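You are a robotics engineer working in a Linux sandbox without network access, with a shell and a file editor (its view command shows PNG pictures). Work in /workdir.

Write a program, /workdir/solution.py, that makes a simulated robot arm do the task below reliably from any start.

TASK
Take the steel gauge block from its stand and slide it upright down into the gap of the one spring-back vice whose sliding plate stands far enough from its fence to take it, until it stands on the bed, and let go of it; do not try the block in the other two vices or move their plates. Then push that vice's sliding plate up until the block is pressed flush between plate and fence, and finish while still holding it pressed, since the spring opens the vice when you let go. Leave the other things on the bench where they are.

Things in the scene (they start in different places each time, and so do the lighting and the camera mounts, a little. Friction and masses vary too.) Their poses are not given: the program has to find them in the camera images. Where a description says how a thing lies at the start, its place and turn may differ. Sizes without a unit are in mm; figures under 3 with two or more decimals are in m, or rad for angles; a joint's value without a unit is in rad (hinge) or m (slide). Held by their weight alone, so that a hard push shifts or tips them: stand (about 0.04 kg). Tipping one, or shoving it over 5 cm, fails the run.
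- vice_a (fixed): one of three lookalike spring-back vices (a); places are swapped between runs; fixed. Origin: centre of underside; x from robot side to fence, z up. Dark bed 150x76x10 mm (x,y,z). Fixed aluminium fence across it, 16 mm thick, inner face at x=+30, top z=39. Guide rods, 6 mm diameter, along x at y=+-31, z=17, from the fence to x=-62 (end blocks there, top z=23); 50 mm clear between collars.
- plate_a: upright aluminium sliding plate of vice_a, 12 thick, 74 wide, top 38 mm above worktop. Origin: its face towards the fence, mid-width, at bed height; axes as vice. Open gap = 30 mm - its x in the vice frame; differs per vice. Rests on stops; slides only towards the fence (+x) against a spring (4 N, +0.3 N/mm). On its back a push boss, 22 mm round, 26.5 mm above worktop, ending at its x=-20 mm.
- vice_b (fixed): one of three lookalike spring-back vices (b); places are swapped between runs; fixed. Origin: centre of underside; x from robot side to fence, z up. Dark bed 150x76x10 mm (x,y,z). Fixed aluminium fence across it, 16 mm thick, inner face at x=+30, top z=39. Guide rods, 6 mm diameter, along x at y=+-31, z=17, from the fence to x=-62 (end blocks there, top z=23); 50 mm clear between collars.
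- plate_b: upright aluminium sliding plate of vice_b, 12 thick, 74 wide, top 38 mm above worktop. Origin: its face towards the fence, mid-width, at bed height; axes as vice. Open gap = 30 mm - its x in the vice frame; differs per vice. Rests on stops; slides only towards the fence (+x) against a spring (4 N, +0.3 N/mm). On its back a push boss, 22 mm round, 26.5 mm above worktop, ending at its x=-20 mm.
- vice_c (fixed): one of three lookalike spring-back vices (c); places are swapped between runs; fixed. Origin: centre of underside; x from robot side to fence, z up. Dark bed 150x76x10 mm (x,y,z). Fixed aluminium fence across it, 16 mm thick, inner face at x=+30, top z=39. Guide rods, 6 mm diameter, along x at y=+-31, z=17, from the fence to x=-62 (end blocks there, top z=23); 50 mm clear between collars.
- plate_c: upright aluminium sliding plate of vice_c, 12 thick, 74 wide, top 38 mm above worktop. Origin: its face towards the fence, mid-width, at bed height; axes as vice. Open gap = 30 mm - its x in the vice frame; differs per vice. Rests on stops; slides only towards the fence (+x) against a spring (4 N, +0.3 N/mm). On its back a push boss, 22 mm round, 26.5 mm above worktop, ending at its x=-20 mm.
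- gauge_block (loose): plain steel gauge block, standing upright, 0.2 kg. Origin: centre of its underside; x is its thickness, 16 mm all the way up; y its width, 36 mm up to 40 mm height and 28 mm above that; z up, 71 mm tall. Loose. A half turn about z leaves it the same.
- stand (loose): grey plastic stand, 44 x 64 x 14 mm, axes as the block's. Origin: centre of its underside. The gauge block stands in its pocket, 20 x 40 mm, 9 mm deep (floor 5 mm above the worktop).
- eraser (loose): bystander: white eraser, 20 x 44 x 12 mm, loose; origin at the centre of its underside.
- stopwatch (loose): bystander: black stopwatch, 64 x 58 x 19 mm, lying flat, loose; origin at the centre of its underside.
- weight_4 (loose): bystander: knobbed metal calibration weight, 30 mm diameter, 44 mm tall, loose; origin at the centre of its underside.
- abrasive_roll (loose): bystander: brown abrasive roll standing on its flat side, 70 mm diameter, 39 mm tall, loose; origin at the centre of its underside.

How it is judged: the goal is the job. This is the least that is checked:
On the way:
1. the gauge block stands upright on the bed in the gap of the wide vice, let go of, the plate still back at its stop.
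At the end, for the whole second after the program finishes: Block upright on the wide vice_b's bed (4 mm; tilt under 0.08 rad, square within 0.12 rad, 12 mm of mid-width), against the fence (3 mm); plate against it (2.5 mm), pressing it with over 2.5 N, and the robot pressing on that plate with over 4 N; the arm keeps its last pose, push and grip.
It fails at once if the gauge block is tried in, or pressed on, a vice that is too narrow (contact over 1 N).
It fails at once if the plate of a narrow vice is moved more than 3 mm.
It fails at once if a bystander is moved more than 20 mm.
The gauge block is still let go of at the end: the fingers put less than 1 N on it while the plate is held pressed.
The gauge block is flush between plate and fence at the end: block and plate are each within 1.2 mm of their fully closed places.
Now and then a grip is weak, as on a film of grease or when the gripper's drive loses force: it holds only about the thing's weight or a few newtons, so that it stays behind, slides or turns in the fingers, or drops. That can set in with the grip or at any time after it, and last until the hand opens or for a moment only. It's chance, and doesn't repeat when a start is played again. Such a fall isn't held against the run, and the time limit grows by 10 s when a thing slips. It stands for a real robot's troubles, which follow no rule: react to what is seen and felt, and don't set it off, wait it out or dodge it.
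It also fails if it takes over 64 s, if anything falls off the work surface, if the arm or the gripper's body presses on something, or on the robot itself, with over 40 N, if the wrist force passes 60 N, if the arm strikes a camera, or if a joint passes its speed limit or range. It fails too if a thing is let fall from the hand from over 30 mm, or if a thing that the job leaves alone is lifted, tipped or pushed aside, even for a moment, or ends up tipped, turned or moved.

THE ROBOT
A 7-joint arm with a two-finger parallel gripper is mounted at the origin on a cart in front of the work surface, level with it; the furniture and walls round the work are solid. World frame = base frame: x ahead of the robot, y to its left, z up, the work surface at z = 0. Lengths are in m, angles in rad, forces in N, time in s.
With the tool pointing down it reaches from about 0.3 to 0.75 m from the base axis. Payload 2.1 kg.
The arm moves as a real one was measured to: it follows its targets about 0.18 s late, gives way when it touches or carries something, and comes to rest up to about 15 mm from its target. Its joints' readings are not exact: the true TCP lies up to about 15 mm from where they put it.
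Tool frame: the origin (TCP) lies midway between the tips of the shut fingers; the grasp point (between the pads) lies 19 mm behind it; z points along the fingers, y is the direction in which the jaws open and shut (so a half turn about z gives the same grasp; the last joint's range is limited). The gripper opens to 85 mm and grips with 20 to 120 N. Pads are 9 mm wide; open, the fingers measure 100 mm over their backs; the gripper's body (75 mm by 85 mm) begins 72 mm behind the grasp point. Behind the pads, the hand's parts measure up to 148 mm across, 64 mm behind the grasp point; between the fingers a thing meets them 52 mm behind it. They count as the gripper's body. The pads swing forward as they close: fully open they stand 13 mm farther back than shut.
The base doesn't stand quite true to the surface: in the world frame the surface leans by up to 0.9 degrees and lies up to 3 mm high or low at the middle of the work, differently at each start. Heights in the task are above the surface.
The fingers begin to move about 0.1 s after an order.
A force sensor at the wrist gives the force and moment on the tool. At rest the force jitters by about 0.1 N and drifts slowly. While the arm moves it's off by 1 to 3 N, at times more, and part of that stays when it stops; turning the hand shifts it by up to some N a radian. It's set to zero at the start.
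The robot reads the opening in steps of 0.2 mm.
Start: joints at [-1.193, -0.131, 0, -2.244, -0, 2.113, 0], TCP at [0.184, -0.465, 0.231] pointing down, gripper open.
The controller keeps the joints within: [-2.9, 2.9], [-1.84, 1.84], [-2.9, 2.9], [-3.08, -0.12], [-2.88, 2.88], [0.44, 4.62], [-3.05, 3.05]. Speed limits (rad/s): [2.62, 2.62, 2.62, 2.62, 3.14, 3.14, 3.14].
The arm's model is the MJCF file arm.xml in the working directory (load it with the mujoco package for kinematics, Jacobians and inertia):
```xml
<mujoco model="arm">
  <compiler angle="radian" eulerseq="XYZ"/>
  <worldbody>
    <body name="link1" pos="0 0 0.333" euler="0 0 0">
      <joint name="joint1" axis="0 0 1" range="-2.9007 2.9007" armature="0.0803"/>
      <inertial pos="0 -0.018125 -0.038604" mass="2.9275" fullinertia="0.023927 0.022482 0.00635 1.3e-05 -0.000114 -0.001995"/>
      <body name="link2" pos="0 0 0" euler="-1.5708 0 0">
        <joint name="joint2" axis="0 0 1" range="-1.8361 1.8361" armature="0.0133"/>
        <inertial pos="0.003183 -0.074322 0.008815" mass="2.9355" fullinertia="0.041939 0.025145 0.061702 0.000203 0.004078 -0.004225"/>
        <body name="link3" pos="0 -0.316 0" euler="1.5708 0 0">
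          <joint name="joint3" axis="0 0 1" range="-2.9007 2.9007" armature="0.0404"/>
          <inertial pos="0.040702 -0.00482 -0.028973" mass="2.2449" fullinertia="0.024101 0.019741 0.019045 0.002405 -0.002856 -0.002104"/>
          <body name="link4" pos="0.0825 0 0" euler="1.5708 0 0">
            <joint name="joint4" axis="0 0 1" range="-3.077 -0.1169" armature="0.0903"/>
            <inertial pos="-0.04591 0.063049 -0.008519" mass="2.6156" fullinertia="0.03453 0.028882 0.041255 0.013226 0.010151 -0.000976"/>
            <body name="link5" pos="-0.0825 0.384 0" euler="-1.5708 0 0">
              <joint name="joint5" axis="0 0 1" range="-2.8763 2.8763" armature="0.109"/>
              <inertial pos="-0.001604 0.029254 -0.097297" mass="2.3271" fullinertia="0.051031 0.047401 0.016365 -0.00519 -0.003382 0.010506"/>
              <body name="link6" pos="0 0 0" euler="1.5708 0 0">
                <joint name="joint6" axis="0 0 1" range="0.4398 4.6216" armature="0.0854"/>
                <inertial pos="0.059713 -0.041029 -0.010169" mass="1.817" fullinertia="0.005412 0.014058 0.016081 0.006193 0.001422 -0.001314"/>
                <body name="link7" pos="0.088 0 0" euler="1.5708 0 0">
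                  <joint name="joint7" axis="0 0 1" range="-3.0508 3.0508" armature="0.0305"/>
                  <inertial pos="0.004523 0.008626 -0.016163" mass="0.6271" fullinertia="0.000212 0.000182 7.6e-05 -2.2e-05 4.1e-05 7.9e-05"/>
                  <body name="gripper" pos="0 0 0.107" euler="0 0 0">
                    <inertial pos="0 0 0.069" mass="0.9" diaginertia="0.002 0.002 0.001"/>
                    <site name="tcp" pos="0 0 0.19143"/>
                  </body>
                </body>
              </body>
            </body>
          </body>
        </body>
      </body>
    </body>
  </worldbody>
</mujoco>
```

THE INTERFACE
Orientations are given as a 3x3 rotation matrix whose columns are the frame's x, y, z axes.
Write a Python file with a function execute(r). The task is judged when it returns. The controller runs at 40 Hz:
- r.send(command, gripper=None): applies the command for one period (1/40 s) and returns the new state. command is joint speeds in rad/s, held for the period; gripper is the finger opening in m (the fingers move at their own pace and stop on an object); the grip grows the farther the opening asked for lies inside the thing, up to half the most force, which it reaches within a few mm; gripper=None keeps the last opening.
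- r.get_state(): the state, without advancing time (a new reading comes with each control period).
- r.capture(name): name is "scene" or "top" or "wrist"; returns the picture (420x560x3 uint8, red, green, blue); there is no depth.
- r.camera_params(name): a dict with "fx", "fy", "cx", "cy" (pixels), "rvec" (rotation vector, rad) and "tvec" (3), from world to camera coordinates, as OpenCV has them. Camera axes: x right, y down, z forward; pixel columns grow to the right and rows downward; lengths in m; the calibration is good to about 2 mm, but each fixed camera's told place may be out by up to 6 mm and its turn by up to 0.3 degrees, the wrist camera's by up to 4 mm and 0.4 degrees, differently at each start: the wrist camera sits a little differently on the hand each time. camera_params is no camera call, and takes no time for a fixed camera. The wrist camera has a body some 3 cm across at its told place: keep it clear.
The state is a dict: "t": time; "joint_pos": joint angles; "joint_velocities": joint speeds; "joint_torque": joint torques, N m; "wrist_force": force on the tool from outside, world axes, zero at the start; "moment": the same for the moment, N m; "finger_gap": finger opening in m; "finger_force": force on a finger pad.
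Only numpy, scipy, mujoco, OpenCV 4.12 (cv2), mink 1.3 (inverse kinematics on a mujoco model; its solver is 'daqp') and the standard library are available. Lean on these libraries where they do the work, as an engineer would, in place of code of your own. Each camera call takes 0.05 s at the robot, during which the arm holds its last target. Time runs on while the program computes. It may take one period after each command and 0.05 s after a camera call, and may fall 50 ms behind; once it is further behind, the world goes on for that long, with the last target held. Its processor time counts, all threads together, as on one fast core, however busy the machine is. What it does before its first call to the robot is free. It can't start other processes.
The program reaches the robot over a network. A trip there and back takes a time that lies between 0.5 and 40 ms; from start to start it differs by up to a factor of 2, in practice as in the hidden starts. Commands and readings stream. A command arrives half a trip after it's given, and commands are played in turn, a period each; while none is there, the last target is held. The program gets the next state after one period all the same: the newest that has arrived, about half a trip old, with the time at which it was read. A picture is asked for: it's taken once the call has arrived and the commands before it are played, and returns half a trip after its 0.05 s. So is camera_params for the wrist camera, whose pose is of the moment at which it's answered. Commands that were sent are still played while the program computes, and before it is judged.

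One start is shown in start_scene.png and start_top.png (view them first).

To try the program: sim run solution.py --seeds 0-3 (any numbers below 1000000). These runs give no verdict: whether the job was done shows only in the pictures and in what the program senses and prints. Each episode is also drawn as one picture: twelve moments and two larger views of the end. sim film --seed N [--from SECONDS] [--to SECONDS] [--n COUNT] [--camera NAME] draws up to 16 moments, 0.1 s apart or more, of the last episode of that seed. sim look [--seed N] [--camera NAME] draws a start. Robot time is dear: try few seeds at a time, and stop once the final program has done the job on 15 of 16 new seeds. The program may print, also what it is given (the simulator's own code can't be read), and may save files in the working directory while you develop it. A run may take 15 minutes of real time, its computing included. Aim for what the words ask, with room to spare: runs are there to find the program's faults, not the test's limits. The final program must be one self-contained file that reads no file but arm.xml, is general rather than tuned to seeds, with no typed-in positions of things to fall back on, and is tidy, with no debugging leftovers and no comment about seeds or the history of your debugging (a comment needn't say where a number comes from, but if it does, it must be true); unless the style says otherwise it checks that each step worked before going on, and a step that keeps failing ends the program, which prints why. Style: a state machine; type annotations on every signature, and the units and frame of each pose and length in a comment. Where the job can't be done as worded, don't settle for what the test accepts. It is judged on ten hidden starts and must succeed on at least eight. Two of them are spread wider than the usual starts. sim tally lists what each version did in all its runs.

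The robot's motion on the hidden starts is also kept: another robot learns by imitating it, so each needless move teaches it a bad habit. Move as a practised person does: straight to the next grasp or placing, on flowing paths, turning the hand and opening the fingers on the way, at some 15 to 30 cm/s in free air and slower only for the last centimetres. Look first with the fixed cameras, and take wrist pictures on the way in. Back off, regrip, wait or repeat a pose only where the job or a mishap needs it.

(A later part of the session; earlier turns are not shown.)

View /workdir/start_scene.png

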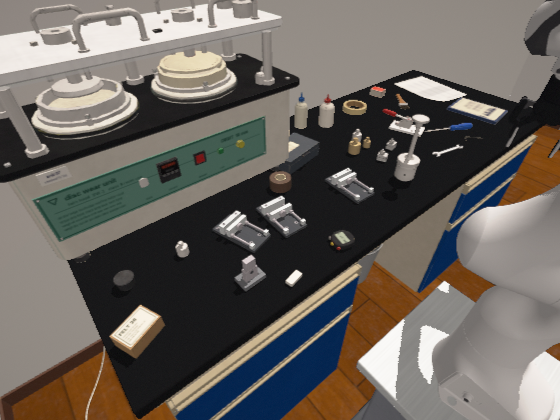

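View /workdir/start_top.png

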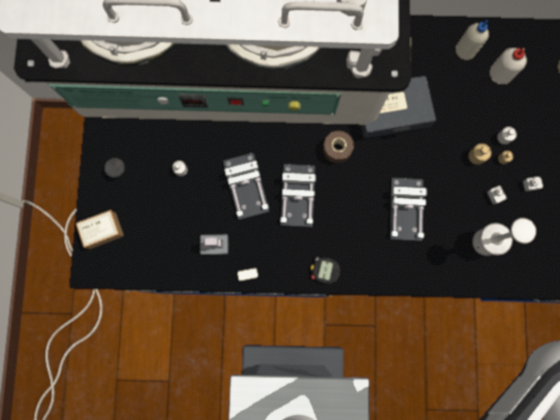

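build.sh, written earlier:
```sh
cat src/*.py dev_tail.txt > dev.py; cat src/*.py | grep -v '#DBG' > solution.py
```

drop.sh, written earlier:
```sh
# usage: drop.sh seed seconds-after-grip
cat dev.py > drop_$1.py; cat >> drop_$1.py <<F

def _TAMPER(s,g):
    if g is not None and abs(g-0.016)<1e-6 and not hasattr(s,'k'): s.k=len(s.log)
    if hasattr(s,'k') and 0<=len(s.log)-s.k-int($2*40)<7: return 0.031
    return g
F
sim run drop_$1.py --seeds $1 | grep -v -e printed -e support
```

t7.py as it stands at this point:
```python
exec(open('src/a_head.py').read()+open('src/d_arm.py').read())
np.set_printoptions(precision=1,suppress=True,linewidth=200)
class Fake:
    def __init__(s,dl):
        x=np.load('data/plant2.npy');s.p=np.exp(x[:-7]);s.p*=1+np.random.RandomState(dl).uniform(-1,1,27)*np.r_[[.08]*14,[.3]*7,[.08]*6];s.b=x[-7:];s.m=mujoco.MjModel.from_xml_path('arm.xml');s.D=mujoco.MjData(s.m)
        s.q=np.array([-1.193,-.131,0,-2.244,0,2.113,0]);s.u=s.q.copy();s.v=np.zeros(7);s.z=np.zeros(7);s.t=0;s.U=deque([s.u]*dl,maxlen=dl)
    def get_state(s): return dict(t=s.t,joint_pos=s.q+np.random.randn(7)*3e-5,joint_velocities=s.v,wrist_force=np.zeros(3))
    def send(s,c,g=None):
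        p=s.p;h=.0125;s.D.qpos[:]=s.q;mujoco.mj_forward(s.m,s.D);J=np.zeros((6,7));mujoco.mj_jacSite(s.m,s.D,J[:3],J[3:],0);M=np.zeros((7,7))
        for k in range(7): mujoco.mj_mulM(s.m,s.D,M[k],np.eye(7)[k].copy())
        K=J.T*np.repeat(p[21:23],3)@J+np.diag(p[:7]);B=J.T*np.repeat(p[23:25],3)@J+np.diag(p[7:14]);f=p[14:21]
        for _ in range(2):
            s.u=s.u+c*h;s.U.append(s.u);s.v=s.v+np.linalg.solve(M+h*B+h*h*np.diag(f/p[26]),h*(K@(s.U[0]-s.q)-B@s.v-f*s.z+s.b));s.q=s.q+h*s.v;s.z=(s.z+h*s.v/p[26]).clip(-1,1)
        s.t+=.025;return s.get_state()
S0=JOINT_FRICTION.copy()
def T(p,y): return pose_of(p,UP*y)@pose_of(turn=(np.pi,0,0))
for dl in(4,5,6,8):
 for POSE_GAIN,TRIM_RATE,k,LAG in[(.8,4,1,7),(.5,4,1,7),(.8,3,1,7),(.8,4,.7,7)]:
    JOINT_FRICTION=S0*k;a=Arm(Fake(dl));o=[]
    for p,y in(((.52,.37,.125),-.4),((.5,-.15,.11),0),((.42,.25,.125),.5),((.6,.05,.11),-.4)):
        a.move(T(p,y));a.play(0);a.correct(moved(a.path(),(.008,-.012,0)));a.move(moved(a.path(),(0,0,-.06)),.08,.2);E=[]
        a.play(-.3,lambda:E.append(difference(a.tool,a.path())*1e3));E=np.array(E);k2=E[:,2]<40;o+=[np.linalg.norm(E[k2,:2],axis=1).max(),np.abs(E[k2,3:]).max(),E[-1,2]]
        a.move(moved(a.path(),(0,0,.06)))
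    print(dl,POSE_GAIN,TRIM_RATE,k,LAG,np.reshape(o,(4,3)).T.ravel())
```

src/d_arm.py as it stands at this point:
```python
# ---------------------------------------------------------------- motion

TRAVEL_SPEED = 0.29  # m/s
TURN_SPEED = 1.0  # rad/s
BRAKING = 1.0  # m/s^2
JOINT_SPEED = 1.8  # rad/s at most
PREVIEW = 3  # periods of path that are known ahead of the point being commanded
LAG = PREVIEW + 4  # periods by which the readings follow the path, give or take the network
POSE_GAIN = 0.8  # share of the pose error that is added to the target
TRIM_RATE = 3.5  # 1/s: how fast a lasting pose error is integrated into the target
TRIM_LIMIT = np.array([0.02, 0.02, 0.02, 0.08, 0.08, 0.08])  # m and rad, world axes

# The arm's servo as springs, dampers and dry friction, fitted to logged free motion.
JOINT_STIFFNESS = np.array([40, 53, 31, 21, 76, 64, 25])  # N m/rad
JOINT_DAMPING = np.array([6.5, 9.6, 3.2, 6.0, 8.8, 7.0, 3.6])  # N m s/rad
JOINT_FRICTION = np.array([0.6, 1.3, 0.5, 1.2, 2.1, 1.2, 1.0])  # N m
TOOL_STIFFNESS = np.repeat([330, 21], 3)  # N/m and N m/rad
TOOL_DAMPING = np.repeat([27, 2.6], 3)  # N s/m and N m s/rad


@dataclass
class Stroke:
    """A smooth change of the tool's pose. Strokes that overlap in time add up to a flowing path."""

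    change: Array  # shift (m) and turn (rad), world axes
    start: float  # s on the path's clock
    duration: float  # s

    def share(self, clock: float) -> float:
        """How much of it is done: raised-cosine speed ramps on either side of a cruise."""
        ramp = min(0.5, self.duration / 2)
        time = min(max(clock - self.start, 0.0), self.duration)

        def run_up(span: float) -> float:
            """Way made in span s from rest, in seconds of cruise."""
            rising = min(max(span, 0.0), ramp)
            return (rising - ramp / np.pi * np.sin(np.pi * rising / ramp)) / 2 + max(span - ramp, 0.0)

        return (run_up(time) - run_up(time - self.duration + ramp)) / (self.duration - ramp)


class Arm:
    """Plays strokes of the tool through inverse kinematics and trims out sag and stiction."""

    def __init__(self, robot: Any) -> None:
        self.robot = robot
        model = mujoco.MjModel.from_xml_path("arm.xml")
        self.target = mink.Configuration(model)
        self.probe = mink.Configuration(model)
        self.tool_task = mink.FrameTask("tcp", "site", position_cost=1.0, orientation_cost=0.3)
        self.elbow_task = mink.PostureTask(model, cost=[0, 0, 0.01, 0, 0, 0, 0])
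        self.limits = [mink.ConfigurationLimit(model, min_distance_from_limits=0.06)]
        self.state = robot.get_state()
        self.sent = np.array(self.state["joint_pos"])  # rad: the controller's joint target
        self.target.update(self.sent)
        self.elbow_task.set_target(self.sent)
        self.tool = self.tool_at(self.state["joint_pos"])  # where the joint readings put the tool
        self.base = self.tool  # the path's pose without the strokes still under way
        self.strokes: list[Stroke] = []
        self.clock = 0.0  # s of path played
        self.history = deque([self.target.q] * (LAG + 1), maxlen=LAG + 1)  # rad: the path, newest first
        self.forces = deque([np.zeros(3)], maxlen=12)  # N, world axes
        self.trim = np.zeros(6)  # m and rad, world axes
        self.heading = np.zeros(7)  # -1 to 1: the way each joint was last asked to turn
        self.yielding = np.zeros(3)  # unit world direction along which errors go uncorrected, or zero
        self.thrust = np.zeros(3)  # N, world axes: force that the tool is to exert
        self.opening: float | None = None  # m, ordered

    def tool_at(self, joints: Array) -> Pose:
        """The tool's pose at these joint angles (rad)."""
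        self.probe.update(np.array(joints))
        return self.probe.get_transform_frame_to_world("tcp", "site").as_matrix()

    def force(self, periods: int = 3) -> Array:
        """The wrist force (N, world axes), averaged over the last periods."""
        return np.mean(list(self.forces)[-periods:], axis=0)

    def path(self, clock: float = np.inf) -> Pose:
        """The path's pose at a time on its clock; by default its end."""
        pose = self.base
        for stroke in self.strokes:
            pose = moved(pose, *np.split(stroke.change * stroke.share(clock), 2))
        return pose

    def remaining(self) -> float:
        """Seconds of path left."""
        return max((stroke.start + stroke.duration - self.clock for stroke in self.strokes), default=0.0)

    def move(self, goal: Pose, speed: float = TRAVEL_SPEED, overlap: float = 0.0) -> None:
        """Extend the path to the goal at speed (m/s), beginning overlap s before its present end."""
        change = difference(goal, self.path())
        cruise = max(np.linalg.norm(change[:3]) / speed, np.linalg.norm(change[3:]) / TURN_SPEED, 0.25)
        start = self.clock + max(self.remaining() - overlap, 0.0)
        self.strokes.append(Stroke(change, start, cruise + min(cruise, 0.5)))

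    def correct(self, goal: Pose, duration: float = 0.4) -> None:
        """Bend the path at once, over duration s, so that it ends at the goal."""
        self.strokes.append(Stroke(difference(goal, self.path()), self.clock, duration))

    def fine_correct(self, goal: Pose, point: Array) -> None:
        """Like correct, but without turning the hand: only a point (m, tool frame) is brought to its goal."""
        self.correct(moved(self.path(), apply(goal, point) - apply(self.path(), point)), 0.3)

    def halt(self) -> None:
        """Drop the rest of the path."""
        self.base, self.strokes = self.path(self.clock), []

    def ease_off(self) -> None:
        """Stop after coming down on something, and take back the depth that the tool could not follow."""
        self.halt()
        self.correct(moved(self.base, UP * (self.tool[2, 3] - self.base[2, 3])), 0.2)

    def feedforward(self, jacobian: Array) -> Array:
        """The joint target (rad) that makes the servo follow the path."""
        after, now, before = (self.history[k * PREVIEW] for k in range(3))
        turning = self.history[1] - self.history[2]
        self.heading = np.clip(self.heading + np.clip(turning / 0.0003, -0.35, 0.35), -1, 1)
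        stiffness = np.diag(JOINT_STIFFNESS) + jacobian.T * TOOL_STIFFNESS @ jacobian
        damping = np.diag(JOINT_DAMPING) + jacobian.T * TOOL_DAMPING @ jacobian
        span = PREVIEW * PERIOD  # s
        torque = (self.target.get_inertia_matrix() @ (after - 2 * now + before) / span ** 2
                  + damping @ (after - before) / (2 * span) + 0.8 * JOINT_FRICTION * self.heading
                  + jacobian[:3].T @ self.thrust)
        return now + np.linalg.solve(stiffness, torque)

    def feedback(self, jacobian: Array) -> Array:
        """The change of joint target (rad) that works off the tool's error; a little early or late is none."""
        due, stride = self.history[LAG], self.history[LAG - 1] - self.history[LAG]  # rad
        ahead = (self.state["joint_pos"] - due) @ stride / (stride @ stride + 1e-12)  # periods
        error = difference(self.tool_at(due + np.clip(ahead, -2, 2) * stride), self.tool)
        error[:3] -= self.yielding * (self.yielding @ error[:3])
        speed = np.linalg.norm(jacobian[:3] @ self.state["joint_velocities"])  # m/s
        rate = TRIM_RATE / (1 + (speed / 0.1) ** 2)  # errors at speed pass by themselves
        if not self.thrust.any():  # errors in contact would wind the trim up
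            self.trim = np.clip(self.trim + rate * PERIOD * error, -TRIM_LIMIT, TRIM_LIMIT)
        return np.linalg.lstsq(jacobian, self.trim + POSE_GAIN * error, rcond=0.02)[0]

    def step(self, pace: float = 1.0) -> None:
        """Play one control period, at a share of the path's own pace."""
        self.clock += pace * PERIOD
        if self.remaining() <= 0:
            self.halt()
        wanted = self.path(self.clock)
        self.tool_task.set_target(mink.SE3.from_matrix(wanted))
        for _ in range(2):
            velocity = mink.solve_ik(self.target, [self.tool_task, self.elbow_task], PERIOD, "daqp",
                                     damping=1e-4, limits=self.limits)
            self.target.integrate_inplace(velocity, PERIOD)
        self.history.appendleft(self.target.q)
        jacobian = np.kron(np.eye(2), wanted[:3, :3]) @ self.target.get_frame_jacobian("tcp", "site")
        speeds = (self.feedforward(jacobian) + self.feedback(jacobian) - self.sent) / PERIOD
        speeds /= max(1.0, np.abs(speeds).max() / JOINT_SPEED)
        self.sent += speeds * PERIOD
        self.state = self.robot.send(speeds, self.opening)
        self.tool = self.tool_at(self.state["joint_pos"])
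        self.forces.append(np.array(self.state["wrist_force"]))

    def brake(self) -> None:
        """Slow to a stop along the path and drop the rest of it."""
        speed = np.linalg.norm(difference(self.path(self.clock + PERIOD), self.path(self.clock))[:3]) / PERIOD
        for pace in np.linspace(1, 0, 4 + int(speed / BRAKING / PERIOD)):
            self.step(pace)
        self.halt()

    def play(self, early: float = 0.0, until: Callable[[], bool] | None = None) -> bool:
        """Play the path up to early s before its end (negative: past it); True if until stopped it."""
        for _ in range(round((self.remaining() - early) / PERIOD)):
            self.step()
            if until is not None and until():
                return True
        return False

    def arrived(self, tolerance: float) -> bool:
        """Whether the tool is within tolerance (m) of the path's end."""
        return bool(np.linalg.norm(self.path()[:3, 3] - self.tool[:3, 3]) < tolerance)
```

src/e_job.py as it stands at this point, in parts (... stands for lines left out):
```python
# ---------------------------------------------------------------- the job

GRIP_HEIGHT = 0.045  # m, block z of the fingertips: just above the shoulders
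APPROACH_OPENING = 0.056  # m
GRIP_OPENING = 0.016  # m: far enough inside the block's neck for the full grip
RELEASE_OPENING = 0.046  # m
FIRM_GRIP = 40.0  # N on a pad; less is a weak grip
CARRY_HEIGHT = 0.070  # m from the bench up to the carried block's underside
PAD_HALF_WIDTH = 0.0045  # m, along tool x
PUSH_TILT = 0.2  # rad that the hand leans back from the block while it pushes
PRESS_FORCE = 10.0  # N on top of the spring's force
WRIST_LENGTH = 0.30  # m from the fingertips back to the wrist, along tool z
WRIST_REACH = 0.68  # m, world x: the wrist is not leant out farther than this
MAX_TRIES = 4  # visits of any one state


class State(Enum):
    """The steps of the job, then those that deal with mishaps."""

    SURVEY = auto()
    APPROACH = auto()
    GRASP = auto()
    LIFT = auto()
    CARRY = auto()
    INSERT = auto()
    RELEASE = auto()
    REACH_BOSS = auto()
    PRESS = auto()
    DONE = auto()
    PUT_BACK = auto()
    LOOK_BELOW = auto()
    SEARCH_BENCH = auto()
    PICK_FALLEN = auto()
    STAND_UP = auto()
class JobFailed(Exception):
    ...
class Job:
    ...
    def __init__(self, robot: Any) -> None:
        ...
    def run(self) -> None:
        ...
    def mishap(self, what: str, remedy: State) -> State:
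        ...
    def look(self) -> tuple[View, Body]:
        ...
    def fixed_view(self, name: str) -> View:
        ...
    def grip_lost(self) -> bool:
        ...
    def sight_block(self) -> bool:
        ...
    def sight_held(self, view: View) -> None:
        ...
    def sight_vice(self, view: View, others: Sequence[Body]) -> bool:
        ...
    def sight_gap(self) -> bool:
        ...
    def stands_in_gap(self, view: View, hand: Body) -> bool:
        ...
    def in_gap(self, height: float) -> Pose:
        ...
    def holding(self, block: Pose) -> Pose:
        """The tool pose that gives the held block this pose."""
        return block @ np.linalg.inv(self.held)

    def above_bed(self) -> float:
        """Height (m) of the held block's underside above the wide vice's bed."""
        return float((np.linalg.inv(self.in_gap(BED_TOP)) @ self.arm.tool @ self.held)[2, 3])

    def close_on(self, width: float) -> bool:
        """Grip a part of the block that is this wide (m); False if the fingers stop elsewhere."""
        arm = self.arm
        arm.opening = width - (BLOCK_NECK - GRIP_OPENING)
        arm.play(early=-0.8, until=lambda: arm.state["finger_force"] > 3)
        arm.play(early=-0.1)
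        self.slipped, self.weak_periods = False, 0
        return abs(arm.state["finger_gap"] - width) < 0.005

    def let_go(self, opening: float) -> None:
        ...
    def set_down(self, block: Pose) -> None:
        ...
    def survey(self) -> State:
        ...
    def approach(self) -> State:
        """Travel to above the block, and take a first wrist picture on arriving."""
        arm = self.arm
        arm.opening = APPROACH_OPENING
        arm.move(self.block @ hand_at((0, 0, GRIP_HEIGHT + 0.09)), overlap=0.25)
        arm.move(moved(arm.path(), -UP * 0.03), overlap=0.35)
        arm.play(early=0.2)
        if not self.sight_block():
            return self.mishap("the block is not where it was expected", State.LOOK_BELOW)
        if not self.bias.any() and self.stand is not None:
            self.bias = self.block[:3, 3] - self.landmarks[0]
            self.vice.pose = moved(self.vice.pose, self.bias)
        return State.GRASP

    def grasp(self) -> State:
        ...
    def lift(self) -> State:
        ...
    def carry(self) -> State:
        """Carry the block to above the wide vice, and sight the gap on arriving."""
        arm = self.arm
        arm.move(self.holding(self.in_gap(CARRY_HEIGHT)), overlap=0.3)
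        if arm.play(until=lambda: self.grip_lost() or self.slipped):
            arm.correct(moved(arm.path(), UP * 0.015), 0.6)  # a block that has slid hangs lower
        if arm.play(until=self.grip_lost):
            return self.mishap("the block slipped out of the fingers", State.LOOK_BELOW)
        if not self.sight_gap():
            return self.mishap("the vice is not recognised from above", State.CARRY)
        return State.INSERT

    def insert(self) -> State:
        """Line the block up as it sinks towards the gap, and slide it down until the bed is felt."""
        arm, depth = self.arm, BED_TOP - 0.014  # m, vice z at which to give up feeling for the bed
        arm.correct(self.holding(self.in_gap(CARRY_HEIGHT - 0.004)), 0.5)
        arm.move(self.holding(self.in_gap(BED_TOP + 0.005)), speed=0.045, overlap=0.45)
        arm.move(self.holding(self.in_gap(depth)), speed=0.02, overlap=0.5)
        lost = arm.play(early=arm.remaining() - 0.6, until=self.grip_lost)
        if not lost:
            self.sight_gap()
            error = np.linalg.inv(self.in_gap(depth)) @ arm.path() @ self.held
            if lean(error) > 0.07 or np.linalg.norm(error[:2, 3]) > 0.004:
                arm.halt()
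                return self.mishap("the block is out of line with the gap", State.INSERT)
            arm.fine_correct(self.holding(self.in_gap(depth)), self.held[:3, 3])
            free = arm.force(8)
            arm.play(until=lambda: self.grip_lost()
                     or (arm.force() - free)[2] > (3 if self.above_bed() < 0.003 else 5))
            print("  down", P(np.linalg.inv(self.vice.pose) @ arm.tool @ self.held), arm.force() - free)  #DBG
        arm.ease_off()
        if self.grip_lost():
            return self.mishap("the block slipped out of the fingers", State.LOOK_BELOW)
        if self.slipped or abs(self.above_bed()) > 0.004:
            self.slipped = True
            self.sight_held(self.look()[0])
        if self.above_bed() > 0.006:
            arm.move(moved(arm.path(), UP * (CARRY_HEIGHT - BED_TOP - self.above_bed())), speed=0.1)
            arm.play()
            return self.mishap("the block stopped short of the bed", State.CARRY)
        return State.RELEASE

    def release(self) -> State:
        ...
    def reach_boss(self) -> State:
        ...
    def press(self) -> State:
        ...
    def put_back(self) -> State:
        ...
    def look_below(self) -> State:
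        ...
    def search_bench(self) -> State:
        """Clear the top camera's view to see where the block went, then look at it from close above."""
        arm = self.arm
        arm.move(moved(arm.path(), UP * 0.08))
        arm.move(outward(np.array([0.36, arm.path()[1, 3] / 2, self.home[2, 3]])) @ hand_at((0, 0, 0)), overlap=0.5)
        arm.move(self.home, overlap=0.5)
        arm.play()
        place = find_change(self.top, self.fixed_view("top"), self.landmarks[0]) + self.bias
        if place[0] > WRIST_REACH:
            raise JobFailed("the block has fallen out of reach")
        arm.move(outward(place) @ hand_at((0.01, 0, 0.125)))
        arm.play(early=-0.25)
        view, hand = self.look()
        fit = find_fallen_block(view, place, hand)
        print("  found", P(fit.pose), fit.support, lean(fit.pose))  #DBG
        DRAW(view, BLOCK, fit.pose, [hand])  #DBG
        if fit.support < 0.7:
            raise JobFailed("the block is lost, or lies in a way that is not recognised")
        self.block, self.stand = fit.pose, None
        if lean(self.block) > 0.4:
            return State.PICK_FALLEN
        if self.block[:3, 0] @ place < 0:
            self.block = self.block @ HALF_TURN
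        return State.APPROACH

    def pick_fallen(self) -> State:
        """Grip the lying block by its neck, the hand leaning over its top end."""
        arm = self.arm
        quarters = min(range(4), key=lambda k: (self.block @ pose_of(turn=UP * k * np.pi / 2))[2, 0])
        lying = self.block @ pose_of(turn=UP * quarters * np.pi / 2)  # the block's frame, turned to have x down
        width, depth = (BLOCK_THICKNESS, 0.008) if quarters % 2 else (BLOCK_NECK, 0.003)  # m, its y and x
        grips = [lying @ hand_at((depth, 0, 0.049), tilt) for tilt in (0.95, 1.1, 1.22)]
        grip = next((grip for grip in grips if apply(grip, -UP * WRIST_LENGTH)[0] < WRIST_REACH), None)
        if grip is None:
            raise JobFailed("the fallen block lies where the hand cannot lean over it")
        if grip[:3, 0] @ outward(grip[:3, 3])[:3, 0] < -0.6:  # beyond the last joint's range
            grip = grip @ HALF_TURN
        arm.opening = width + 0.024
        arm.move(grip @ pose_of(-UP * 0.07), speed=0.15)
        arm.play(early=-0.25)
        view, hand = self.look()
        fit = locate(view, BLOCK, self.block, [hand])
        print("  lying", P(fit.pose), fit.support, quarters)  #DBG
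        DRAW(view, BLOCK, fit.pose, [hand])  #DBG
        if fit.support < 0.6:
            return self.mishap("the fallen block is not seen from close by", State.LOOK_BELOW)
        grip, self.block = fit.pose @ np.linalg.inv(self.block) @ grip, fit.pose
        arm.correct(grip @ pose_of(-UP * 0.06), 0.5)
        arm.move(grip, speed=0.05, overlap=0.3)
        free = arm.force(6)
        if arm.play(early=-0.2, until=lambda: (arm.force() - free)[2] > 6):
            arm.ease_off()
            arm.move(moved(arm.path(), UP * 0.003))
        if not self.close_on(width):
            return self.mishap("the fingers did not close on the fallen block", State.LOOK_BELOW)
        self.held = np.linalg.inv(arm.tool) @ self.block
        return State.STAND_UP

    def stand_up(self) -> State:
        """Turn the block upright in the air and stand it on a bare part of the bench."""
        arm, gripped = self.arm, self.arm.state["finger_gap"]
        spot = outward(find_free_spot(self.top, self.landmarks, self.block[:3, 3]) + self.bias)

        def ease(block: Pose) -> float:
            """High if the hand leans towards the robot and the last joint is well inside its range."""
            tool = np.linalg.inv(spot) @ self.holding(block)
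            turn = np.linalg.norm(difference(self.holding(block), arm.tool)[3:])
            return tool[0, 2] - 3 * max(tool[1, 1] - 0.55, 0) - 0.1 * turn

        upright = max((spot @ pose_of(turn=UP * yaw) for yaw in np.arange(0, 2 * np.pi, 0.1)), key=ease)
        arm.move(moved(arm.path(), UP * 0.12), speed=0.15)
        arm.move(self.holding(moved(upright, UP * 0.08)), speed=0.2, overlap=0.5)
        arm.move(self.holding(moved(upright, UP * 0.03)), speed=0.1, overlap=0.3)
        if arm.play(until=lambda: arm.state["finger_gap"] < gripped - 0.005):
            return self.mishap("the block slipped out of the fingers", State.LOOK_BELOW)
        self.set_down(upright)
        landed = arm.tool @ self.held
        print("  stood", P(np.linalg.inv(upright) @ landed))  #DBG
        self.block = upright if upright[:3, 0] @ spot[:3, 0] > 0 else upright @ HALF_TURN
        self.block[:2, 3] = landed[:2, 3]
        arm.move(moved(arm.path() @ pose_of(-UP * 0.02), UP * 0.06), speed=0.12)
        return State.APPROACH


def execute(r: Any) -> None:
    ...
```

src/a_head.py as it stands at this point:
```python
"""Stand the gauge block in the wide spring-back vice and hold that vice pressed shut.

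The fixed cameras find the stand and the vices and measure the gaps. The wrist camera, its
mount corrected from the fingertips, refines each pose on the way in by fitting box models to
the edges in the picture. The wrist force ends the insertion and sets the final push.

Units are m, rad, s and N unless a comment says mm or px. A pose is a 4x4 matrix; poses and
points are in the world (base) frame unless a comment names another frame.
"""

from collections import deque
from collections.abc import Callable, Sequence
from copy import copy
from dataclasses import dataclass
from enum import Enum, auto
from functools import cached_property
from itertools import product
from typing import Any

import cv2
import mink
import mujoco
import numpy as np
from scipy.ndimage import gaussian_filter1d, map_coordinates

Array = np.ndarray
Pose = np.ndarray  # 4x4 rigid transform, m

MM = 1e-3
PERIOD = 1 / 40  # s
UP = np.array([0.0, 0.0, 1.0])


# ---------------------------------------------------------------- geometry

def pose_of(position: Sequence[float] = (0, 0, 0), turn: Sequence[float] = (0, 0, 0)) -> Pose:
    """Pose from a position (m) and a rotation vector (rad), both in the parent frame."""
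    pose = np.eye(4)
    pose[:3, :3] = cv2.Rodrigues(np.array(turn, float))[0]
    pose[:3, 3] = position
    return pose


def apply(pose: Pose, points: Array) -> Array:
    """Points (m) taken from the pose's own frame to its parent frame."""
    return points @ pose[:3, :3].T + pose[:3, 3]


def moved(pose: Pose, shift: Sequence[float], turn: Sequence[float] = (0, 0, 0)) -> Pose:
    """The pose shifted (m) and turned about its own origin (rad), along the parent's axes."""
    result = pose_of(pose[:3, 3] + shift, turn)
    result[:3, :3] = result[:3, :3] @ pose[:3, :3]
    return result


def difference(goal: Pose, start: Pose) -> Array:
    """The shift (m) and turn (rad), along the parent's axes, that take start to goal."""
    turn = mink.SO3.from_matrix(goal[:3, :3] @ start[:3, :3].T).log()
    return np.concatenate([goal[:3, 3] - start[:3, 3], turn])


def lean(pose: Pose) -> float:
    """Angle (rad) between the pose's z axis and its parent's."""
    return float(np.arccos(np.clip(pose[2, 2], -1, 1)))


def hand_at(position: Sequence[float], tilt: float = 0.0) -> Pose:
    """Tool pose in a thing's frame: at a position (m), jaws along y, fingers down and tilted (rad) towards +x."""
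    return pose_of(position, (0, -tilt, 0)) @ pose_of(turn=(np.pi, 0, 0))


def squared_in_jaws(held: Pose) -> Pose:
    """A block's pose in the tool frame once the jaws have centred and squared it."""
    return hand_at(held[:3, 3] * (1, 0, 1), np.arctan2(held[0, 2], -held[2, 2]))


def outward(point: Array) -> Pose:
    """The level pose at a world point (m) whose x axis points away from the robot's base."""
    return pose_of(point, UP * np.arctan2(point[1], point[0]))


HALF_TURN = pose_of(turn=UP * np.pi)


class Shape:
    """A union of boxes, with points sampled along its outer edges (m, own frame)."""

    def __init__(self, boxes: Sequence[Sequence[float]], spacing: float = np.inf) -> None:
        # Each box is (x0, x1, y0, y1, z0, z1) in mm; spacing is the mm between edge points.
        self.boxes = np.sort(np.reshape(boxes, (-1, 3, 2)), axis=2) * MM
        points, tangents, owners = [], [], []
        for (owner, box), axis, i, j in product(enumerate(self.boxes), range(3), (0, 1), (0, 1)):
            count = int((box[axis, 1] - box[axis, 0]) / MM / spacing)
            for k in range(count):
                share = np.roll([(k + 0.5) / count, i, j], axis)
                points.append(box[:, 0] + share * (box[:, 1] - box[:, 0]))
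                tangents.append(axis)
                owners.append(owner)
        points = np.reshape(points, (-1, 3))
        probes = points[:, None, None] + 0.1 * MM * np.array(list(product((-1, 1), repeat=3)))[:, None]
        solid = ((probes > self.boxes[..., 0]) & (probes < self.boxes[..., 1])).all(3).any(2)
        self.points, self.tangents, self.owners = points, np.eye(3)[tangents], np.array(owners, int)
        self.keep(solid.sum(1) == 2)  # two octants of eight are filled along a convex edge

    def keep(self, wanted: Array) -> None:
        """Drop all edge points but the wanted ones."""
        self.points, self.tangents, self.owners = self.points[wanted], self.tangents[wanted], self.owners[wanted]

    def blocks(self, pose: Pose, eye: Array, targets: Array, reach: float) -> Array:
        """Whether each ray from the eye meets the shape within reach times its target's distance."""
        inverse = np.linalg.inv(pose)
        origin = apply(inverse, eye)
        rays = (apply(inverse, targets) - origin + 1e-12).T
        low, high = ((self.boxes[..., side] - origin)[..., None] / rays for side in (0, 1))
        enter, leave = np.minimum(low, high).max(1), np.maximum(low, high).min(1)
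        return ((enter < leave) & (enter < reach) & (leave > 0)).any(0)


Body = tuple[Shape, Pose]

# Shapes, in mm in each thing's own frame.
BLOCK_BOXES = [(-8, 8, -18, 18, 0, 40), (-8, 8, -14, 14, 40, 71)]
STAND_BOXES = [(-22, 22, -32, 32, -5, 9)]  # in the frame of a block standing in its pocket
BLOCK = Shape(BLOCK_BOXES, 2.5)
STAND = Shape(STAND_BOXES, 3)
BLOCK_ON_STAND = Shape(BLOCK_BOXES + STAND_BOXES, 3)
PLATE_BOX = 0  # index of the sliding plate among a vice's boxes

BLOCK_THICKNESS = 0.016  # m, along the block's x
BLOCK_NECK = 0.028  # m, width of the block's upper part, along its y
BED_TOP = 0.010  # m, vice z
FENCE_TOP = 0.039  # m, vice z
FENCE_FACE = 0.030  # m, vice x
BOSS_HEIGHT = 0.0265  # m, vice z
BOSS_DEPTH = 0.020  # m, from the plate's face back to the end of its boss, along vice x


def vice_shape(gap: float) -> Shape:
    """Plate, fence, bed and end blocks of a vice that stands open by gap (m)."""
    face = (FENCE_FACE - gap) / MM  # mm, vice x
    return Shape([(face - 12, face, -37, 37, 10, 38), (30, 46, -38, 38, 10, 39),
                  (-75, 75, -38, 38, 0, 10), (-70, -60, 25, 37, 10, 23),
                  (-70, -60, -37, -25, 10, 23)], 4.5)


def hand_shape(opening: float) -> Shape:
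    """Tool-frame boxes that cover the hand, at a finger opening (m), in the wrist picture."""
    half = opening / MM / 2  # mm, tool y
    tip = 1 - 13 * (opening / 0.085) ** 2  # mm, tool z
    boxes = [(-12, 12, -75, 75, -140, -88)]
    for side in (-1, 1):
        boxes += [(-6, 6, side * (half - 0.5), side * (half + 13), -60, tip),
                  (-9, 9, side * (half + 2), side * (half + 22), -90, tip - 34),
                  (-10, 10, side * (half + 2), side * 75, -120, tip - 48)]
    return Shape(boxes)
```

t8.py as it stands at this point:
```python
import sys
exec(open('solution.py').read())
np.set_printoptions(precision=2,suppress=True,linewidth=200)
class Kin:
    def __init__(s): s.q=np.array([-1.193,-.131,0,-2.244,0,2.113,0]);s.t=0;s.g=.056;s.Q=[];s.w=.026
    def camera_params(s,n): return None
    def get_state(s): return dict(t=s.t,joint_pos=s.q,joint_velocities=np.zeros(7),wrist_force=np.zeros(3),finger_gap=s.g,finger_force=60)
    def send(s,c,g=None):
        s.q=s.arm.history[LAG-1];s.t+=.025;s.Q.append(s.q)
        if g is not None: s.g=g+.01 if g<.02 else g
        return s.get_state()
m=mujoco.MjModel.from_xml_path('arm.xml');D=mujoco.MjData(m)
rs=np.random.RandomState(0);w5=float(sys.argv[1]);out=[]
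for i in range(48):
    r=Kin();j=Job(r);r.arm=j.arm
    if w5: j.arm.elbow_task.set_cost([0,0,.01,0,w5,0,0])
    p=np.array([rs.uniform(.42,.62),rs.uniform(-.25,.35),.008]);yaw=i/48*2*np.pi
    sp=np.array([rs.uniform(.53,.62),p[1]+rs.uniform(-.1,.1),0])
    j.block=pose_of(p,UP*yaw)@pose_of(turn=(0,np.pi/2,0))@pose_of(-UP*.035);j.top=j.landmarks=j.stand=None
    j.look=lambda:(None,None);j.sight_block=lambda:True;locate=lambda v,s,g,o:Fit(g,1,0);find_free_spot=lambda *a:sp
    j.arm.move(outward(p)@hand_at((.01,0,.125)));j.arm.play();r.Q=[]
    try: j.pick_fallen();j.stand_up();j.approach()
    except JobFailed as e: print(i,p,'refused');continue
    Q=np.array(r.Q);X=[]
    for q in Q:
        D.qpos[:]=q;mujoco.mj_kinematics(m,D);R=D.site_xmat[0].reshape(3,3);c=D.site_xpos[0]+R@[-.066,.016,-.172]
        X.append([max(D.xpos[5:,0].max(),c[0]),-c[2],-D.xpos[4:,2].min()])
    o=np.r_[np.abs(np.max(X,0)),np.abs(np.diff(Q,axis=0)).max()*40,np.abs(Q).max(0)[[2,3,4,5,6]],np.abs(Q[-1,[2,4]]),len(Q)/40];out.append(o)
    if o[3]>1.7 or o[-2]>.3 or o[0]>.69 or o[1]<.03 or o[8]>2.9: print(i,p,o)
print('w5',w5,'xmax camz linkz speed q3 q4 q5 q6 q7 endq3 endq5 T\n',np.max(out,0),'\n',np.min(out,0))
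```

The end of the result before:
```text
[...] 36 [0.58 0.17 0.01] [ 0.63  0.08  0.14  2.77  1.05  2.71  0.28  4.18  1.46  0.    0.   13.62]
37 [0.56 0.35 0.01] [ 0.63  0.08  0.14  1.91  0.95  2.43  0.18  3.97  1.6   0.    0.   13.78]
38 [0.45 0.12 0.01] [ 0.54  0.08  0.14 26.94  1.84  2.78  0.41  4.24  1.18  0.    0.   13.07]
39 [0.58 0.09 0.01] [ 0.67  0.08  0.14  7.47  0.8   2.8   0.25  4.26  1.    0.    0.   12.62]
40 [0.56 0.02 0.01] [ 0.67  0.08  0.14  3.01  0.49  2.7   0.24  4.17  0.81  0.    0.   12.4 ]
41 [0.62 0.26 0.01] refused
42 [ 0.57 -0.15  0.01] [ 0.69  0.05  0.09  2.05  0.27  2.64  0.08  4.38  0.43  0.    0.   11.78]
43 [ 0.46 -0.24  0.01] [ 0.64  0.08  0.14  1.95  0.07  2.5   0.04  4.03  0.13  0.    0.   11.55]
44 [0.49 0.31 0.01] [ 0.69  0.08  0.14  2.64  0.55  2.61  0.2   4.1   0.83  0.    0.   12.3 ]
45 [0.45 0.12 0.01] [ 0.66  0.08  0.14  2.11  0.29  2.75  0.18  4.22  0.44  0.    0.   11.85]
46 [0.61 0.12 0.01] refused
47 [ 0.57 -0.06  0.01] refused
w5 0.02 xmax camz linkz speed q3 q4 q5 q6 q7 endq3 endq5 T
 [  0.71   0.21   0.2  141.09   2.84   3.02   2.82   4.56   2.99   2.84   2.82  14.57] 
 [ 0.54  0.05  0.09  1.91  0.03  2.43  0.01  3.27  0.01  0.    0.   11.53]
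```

```bash
cd /workdir; python - <<'E'
p='src/d_arm.py';s=open(p).read()
a=s.index("    def step(");b=s.index("    def brake")
s=s[:a]+'''    def reach(self, joints: mink.Configuration, goal: Pose, rounds: int) -> None:
        """Change the joints by some rounds of inverse kinematics towards a tool pose."""
        self.tool_task.set_target(mink.SE3.from_matrix(goal))
        for _ in range(rounds):
            velocity = mink.solve_ik(joints, [self.tool_task, self.elbow_task], PERIOD, "daqp",
                                     damping=1e-4, limits=self.limits)
            joints.integrate_inplace(velocity / max(1.0, np.abs(velocity).max() / JOINT_SPEED), PERIOD)

    def posture(self, goal: Pose) -> Array | None:
        """Joint angles (rad) for a tool pose; None if out of reach, or the wrist is too far out or near straight."""
        axes = (np.linalg.inv(outward(goal[:3, 3])) @ goal)[:3, :3]
        self.probe.update(np.array([np.arctan2(goal[1, 3], goal[0, 3]), 0.3, 0, -2.3, 0, 2.6 + np.arcsin(axes[0, 2]),
                                    np.clip(np.arctan2(-axes[0, 1], -axes[1, 1]), -2.8, 2.8)]))
        self.reach(self.probe, goal, 50)
        joints = self.probe.q
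        wrist = self.probe.get_transform_frame_to_world("link7", "body").translation()  # m
        reached = np.linalg.norm(difference(goal, self.tool_at(joints))) < 0.002
        easy = np.all(np.abs(joints[[2, 4, 6]]) < (0.2, 1.6, 2.9)) and abs(joints[5] - np.pi) > 0.3
        return joints if reached and easy and wrist[0] < WRIST_REACH else None

    def command(self) -> None:
        """Send one period's joint speeds for the path's newest joint angles, and take the readings."""
        self.history.appendleft(self.target.q)
        axes = self.tool_at(self.target.q)[:3, :3]
        jacobian = np.kron(np.eye(2), axes) @ self.target.get_frame_jacobian("tcp", "site")  # world axes
        speeds = (self.feedforward(jacobian) + self.feedback(jacobian) - self.sent) / PERIOD
        speeds /= max(1.0, np.abs(speeds).max() / JOINT_SPEED)
        self.sent += speeds * PERIOD
        self.state = self.robot.send(speeds, self.opening)
        self.tool = self.tool_at(self.state["joint_pos"])
        self.forces.append(np.array(self.state["wrist_force"]))

    def step(self, pace: float = 1.0) -> None:
        """Play one control period, at a share of the path's own pace."""
        self.clock += pace * PERIOD
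        if self.remaining() <= 0:
            self.halt()
        self.reach(self.target, self.path(self.clock), 2)
        self.command()

    def swing(self, joints: Array) -> None:
        """Finish the path, then go straight to these joint angles (rad): safe through a straight wrist."""
        self.play()
        start = self.target.q
        timing = Stroke(np.zeros(6), 0.0, np.abs(joints - start).max() / TURN_SPEED + 0.5)
        for time in np.arange(PERIOD, timing.duration + PERIOD, PERIOD):
            self.target.update(start + (joints - start) * timing.share(time))
            self.command()
        self.base, self.strokes = self.tool_at(joints), []

'''+s[b:]
s=s.replace("PREVIEW = 3","WRIST_REACH = 0.68  # m, world x: the wrist is not leant out farther than this\nPREVIEW = 3")
open(p,'w').write(s)
p='src/e_job.py';s=open(p).read()
s=s.replace("WRIST_LENGTH = 0.30  # m from the fingertips back to the wrist, along tool z\nWRIST_REACH = 0.68  # m, world x: the wrist is not leant out farther than this\n","")
a=s.index("        grips = [lying");b=s.index("        arm.play(early=-0.25)\n        view, hand = self.look()\n        fit = locate")
s=s[:a]+'''        grip, _ = self.first_in_reach([lying @ hand_at((depth, 0, 0.049), tilt) @ flip
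                                       for tilt, flip in product((0.95, 1.1, 1.22), (np.eye(4), HALF_TURN))])
        arm.opening = width + 0.024
        arm.swing(self.first_in_reach([moved(grip, UP * 0.07)])[1])
'''+s[b:]
s=s.replace("arm.correct(grip @ pose_of(-UP * 0.06), 0.5)","arm.correct(moved(grip, UP * 0.06), 0.5)")
a=s.index("\n        def ease(");b=s.index("            return self.mishap(\"the block slipped out of the fingers\", State.LOOK_BELOW)\n        self.set_down(upright)")
s=s[:a]+'''        yaw = -np.arctan2(self.held[2, 1], self.held[2, 0])  # rad: the fingers then point away from the robot
        tool, joints = self.first_in_reach([self.holding(spot @ pose_of(UP * 0.08, UP * (yaw + aside)))
                                            for aside in (0, 0.3, -0.3, 0.6, -0.6, 0.9, -0.9)])
        upright = moved(tool @ self.held, -UP * 0.08)
        arm.move(moved(arm.path(), UP * 0.12), speed=0.15)
        arm.swing(joints)
        arm.move(moved(tool, -UP * 0.05), speed=0.1)
        if arm.play(early=0.3, until=lambda: arm.state["finger_gap"] < gripped - 0.005):
'''+s[b:]
s=s.replace('''        arm.move(moved(arm.path() @ pose_of(-UP * 0.02), UP * 0.06), speed=0.12)
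''','''        hovers = [self.block @ flip @ hand_at((0, 0, GRIP_HEIGHT + 0.09)) for flip in (np.eye(4), HALF_TURN)]
        hover, joints = self.first_in_reach(sorted(hovers, key=lambda pose: -pose[0, 0]))
        self.block = hover @ np.linalg.inv(hand_at((0, 0, GRIP_HEIGHT + 0.09)))
        arm.move(moved(arm.path(), UP * 0.08), speed=0.12)
        arm.swing(joints)
''').replace('''        self.block = upright if upright[:3, 0] @ spot[:3, 0] > 0 else upright @ HALF_TURN
        self.block[:2, 3] = landed[:2, 3]
''','''        self.block = facing_ahead(moved(upright, (landed - upright)[:3, 3] * (1, 1, 0)))
''')
a=s.index("        hovers =");b=s.index("        arm.move(moved(arm.path(), UP * 0.08), speed=0.12)")
s=s[:a]+s[b:].replace("arm.swing(joints)","arm.swing(self.first_in_reach([self.block @ hand_at((0, 0, HOVER_HEIGHT))])[1])")
s=s.replace("GRIP_HEIGHT + 0.09","HOVER_HEIGHT").replace("APPROACH_OPENING = ","HOVER_HEIGHT = 0.135  # m, block z of the fingertips where travel blends into descent\nAPPROACH_OPENING = ",1)
s=s.replace('''        if self.block[:3, 0] @ place < 0:
            self.block = self.block @ HALF_TURN
''','''        self.block = facing_ahead(self.block)
''')
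s=s.replace('''    def close_on(''','''    def first_in_reach(self, tools: Sequence[Pose]) -> tuple[Pose, Array]:
        """The first of some tool poses that the arm can take, with its joint angles (rad)."""
        for tool in tools:
            if (joints := self.arm.posture(tool)) is not None:
                return tool, joints
        raise JobFailed("the fallen block lies where the arm cannot stand it up safely")

    def close_on(''')
open(p,'w').write(s)
p='src/a_head.py';s=open(p).read()
s=s.replace('''class Shape:''','''def facing_ahead(block: Pose) -> Pose:
    """Of an upright block's two equal poses, the one whose x axis points ahead."""
    return block if block[0, 0] > 0 else block @ HALF_TURN


class Shape:''',1)
open(p,'w').write(s)
s=open('t8.py').read()
s=s.replace("    j.arm.move(outward","""    Z=[];sw=j.arm.swing
    def swing(q):
        j.arm.play();n=len(r.Q)+7;sw(q);Z.append(min(j.arm.tool_at(x)[2,3] for x in r.Q[n:]))
    j.arm.swing=swing
    j.arm.move(outward""").replace("len(Q)/40]","len(Q)/40,Z]").replace("o[-2]>.3","o[10]>.3 or min(Z)<.06").replace("'refused'","'refused',len(Z)").replace("o[3]>1.7","o[3]>1.4")
open('t8.py','w').write(s)
E
sh build.sh; OMP_NUM_THREADS=1 python t8.py 0
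```

```text
0 [0.53 0.18 0.01] [ 0.68  0.05  0.09  1.    0.    2.63  0.12  4.4   0.23  0.    0.   14.97  0.08  0.01  0.06]
1 [0.5  0.14 0.01] [ 0.65  0.05  0.09  1.    0.    2.64  0.05  4.41  0.09  0.    0.   14.93  0.08  0.02  0.06]
2 [ 0.61 -0.02  0.01] refused 0
3 [0.53 0.31 0.01] [ 0.67  0.05  0.09  1.    0.    2.72  0.05  4.48  0.1   0.    0.   15.5   0.08 -0.    0.06]
4 [0.42 0.25 0.01] [ 0.6   0.08  0.14  1.    0.    2.43  0.    4.    0.01  0.    0.   14.55  0.08  0.03  0.08]
5 [0.62 0.23 0.01] refused 0
6 [0.44 0.13 0.01] [ 0.58  0.08  0.14  1.    0.    2.73  0.21  4.22  0.28  0.    0.   14.53  0.08  0.02  0.07]
7 [ 0.52 -0.    0.01] [ 0.64  0.08  0.14  1.    0.    2.82  0.41  4.29  0.55  0.    0.   14.45  0.08  0.02  0.07]
8 [0.51 0.09 0.01] [ 0.61  0.08  0.14  1.    0.    2.85  0.39  4.33  0.52  0.    0.   14.55  0.08  0.02  0.07]
9 [0.54 0.12 0.01] [ 0.61  0.08  0.14  1.    0.    2.58  0.42  4.11  0.6   0.    0.   14.28  0.08  0.03  0.08]
10 [0.49 0.01 0.01] [ 0.59  0.08  0.14  1.    0.    2.69  0.61  4.19  0.69  0.    0.   14.2   0.08  0.03  0.07]
11 [0.55 0.15 0.01] [ 0.58  0.08  0.14  1.    0.    2.82  0.53  4.3   0.72  0.    0.   14.5   0.08  0.02  0.07]
12 [ 0.48 -0.03  0.01] [ 0.58  0.08  0.14  1.    0.    2.74  0.87  4.23  0.84  0.    0.   14.15  0.08  0.04  0.07]
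13 [ 0.62 -0.19  0.01] [ 0.63  0.08  0.14  1.    0.    2.67  1.02  4.17  1.17  0.    0.   14.28  0.08  0.06  0.08]
14 [ 0.55 -0.1   0.01] [ 0.57  0.08  0.14  1.    0.    2.71  1.14  4.21  1.07  0.    0.   14.18  0.08  0.06  0.07]
17 [ 0.59 -0.19  0.01] refused 0
19 [ 0.48 -0.18  0.01] [ 0.56  0.11  0.14  1.58  0.06  2.8   1.6   3.81  0.9   0.    0.   14.22  0.07  0.08  0.11]
20 [ 0.48 -0.    0.01] refused 0
21 [ 0.53 -0.09  0.01] refused 1
23 [0.45 0.18 0.01] refused 0
24 [ 0.54 -0.24  0.01] refused 0
25 [ 0.56 -0.09  0.01] refused 1
26 [0.47 0.1  0.01] refused 1
27 [0.46 0.32 0.01] [ 0.59  0.11  0.14  1.86  0.05  2.66  1.54  3.72  0.91  0.    0.   14.6   0.07  0.09  0.11]
28 [ 0.56 -0.07  0.01] refused 0
29 [0.6  0.1  0.01] refused 0
31 [0.5  0.11 0.01] [ 0.54  0.06  0.1   1.    0.    2.84  1.48  4.56  1.58  0.    0.   14.9   0.08  0.08  0.06]
32 [ 0.55 -0.08  0.01] [ 0.59  0.08  0.14  1.    0.    2.71  1.09  4.21  1.05  0.    0.   14.15  0.08  0.05  0.07]
33 [ 0.45 -0.07  0.01] [ 0.58  0.08  0.14  1.    0.    2.74  1.04  4.23  0.88  0.    0.   14.18  0.08  0.05  0.07]
35 [ 0.6  -0.03  0.01] [ 0.61  0.08  0.14  1.    0.    2.77  0.8   4.26  0.97  0.    0.   14.4   0.08  0.04  0.07]
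36 [0.58 0.17 0.01] [ 0.6   0.08  0.14  1.    0.    2.7   0.95  4.2   1.06  0.    0.   14.28  0.08  0.05  0.07]
38 [0.45 0.12 0.01] [ 0.54  0.08  0.14  1.    0.    2.77  0.82  4.25  0.79  0.    0.   14.18  0.08  0.04  0.07]
39 [0.58 0.09 0.01] [ 0.65  0.08  0.14  1.    0.    2.79  0.61  4.27  0.81  0.    0.   14.47  0.08  0.03  0.07]
40 [0.56 0.02 0.01] [ 0.65  0.08  0.14  1.    0.    2.68  0.49  4.18  0.66  0.    0.   14.38  0.08  0.03  0.08]
41 [0.62 0.26 0.01] refused 0
42 [ 0.57 -0.15  0.01] [ 0.67  0.05  0.09  1.    0.    2.6   0.2   4.38  0.38  0.    0.   14.93  0.08  0.02  0.06]
43 [ 0.46 -0.24  0.01] [ 0.61  0.08  0.14  1.    0.    2.47  0.08  4.03  0.11  0.    0.   14.68  0.08  0.02  0.08]
44 [0.49 0.31 0.01] [ 0.65  0.08  0.14  1.    0.    2.59  0.48  4.12  0.68  0.    0.   14.32  0.08  0.03  0.08]
45 [0.45 0.12 0.01] [ 0.63  0.08  0.14  1.    0.    2.73  0.29  4.22  0.37  0.    0.   14.45  0.08  0.02  0.07]
46 [0.61 0.12 0.01] refused 0
47 [ 0.57 -0.06  0.01] refused 0
w5 0.0 xmax camz linkz speed q3 q4 q5 q6 q7 endq3 endq5 T
 [ 0.68  0.11  0.14  1.86  0.06  2.85  1.6   4.56  1.63  0.    0.   15.5   0.08  0.09  0.11] 
 [ 0.54  0.05  0.09  1.    0.    2.41  0.    3.72  0.01  0.    0.   14.    0.07 -0.    0.06]
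```

```bash
cd /workdir; python - <<'E'
p='src/d_arm.py';s=open(p).read()
s=s.replace('''            self.target.update(start + (joints - start) * timing.share(time))
''','''            angles = start + (joints - start) * timing.share(time)
            for _ in range(3):  # the shoulder keeps the tool from dipping
                x, y, z = self.tool_at(angles)[:3, 3]
                angles[1] += (z - np.interp(timing.share(time), (0, 1), heights)) / np.hypot(x, y)
            self.target.update(angles)
''').replace("        timing = Stroke(","        heights = [self.tool_at(angles)[2, 3] for angles in (start, joints)]  # m, world z\n        timing = Stroke(").replace("then go straight to these joint angles (rad): safe through a straight wrist","then blend to these joint angles (rad), which is safe through a straight wrist")
open(p,'w').write(s)
p='src/e_job.py';s=open(p).read()
a=s.index("        grip, _ = self.first");b=s.index("        arm.opening = width + 0.024")
s=s[:a]+'''        grips = [lying @ hand_at((depth, 0, 0.049), tilt) @ flip
                 for tilt, flip in product((0.95, 1.1, 0.7, 0.6, 1.22), (np.eye(4), HALF_TURN))]
        above, joints = self.first_in_reach(moved(grip, UP * 0.07) for grip in grips if arm.posture(grip) is not None)
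'''+s[b:]
s=s.replace("arm.swing(self.first_in_reach([moved(grip, UP * 0.07)])[1])","arm.swing(joints)").replace("np.linalg.inv(self.block) @ grip, fit.pose","np.linalg.inv(self.block) @ moved(above, -UP * 0.07), fit.pose").replace("tools: Sequence[Pose]","tools: Iterable[Pose]").replace("UP * 0.12), speed=0.15","UP * 0.10), speed=0.12")
open(p,'w').write(s)
E
sed -i 's/import Callable, Sequence/import Callable, Iterable, Sequence/' src/a_head.py; sh build.sh; OMP_NUM_THREADS=1 python t8.py 0;  sh drop.sh 12 1.3
```

```text
2 [ 0.61 -0.02  0.01] refused 0
5 [0.62 0.23 0.01] refused 0
17 [ 0.59 -0.19  0.01] [ 0.62  0.07  0.13  3.04  0.14  2.25  1.66  3.94  1.28  0.    0.   14.97  0.08  0.11  0.11]
19 [ 0.48 -0.18  0.01] [ 0.56  0.11  0.14  1.44  0.06  2.8   1.6   3.81  0.9   0.    0.   14.    0.08  0.11  0.11]
21 [ 0.53 -0.09  0.01] refused 1
25 [ 0.56 -0.09  0.01] refused 1
26 [0.47 0.1  0.01] refused 1
41 [0.62 0.26 0.01] refused 0
46 [0.61 0.12 0.01] refused 0
47 [ 0.57 -0.06  0.01] refused 0
w5 0.0 xmax camz linkz speed q3 q4 q5 q6 q7 endq3 endq5 T
 [ 0.68  0.11  0.14  3.04  0.14  2.85  1.66  4.56  1.56  0.    0.   16.02  0.08  0.11  0.11] 
 [ 0.54  0.05  0.09  1.    0.    2.25  0.    3.72  0.    0.    0.   14.    0.08  0.11  0.11]
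seed 12: ran (43.04 s, 1.05 s of it while the program computed)
  peaks (forces smoothed over 0.04 s; joint_speed as a share of its limit): {'wrist_N': 17.77, 'joint_speed': 0.45}
    tag 6c88
    [0.00] SURVEY
       gaps [24.0, 11.2, 9.2] [ 545.4   33.2   -0.1   -0.    -0.4 -155.9] [481.3 350.4   4.8   0.6  -0.3  50.8] 0.95
    [0.00] APPROACH
      block [491.  343.1   4.4  -9.8 -24.1  79.1] 0.92
    [3.98] GRASP
      block [490.1 344.2   4.9 -13.4 -26.2  75.8] 0.86
      gripped [ 0.5  0.8 45.1 -4.1  1.3  3.4] 0.025872 61 [ 0.1 -0.3 -1.3]
    [5.68] LIFT
    [6.18] CARRY
      weak at 6.7083 0.9951534122228622
    7.0 s: the block slipped out of the fingers
    [6.96] LOOK_BELOW
    [8.21] SEARCH_BENCH
      change 6.3780793161876455 0.11492569660527219 0.4975000000000002 0.24499999999998245
      fallen [0.46, 0.41, 0.31, 0.39, 0.44, 0.19, 0.52, 0.41, 0.65, 0.27, 0.49, 0.65, 0.95, 0.76, 0.95, 0.71, 0.95, 0.77]
      found [ 501.3  269.3   15.3 1559.    83.1  117.4] 0.9457364341085271 1.560031271526367
    [14.96] PICK_FALLEN
      lying [ 495.9  268.8   18.2 1553.1   84.8  115.6] 1.0 3
    [19.76] STAND_UP
      stood [  0.2  -3.4   7.8 -15.6  -2.4  -1.5]
    [28.53] APPROACH
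      block [  584.7   248.      2.3    -6.7   -32.5 -1179.3] 0.94
    [29.03] GRASP
      block [  584.    249.3     3.2    -6.1   -35.9 -1178.8] 0.93
      gripped [-0.2  0.1 45.6  1.1  3.7 -0.9] 0.025696 62 [-0.6  0.2 -1. ]
    [30.74] LIFT
      weak at 30.9167 19.610421359539032
    31.0 s: the grip gave way in the lift
    [30.97] PUT_BACK
      block [  586.9   251.      2.4   -16.3   -24.6 -1174.5] 0.98
    [32.74] GRASP
      block [  588.2   251.6     2.3    -3.8   -32.8 -1174.6] 0.98
      gripped [-0.8 -0.  44.4 13.1 -1.5 -1.5] 0.025872 62 [ 0.2  0.7 -1.7]
    [33.72] LIFT
    [34.22] CARRY
      held [-0.5 -0.2 44.5  5.2 -3.9  0.2] 0.91
      vice [ 552.3   21.9    3.3   -9.6    1.  -148. ] 0.96 -0.7 block in vice [ 19.2   7.1  63.9  12.5   4.4 -15.3]
    [35.79] INSERT
      held [-0.6 -0.4 44.4  7.9 -4.3 -2. ] 0.94
      vice [ 552.2   22.1    3.1  -12.7    4.2 -148.6] 0.95 -0.8 block in vice [16.2  2.7 59.9 10.1  0.3  6.5]
      down [17.8  0.3  9.7  6.8 -2.4  3.1] [-1.2  0.   3.5]
    [37.74] RELEASE
      in gap [  0.7   0.1  -0.7  -5.2 -29.4  20.3] 0.92
    [37.97] REACH_BOSS
    [39.14] PRESS
      pressed [ -12.1   -1.1   27.2   -7.2 -188.3   -5.6] [-16.8   5.2   2.8] 21.0
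    Done: the plate is held against the block with 17.3 N.
seed 12 drawn, picture: /workdir/pics/film_19_12.png
1 run
```

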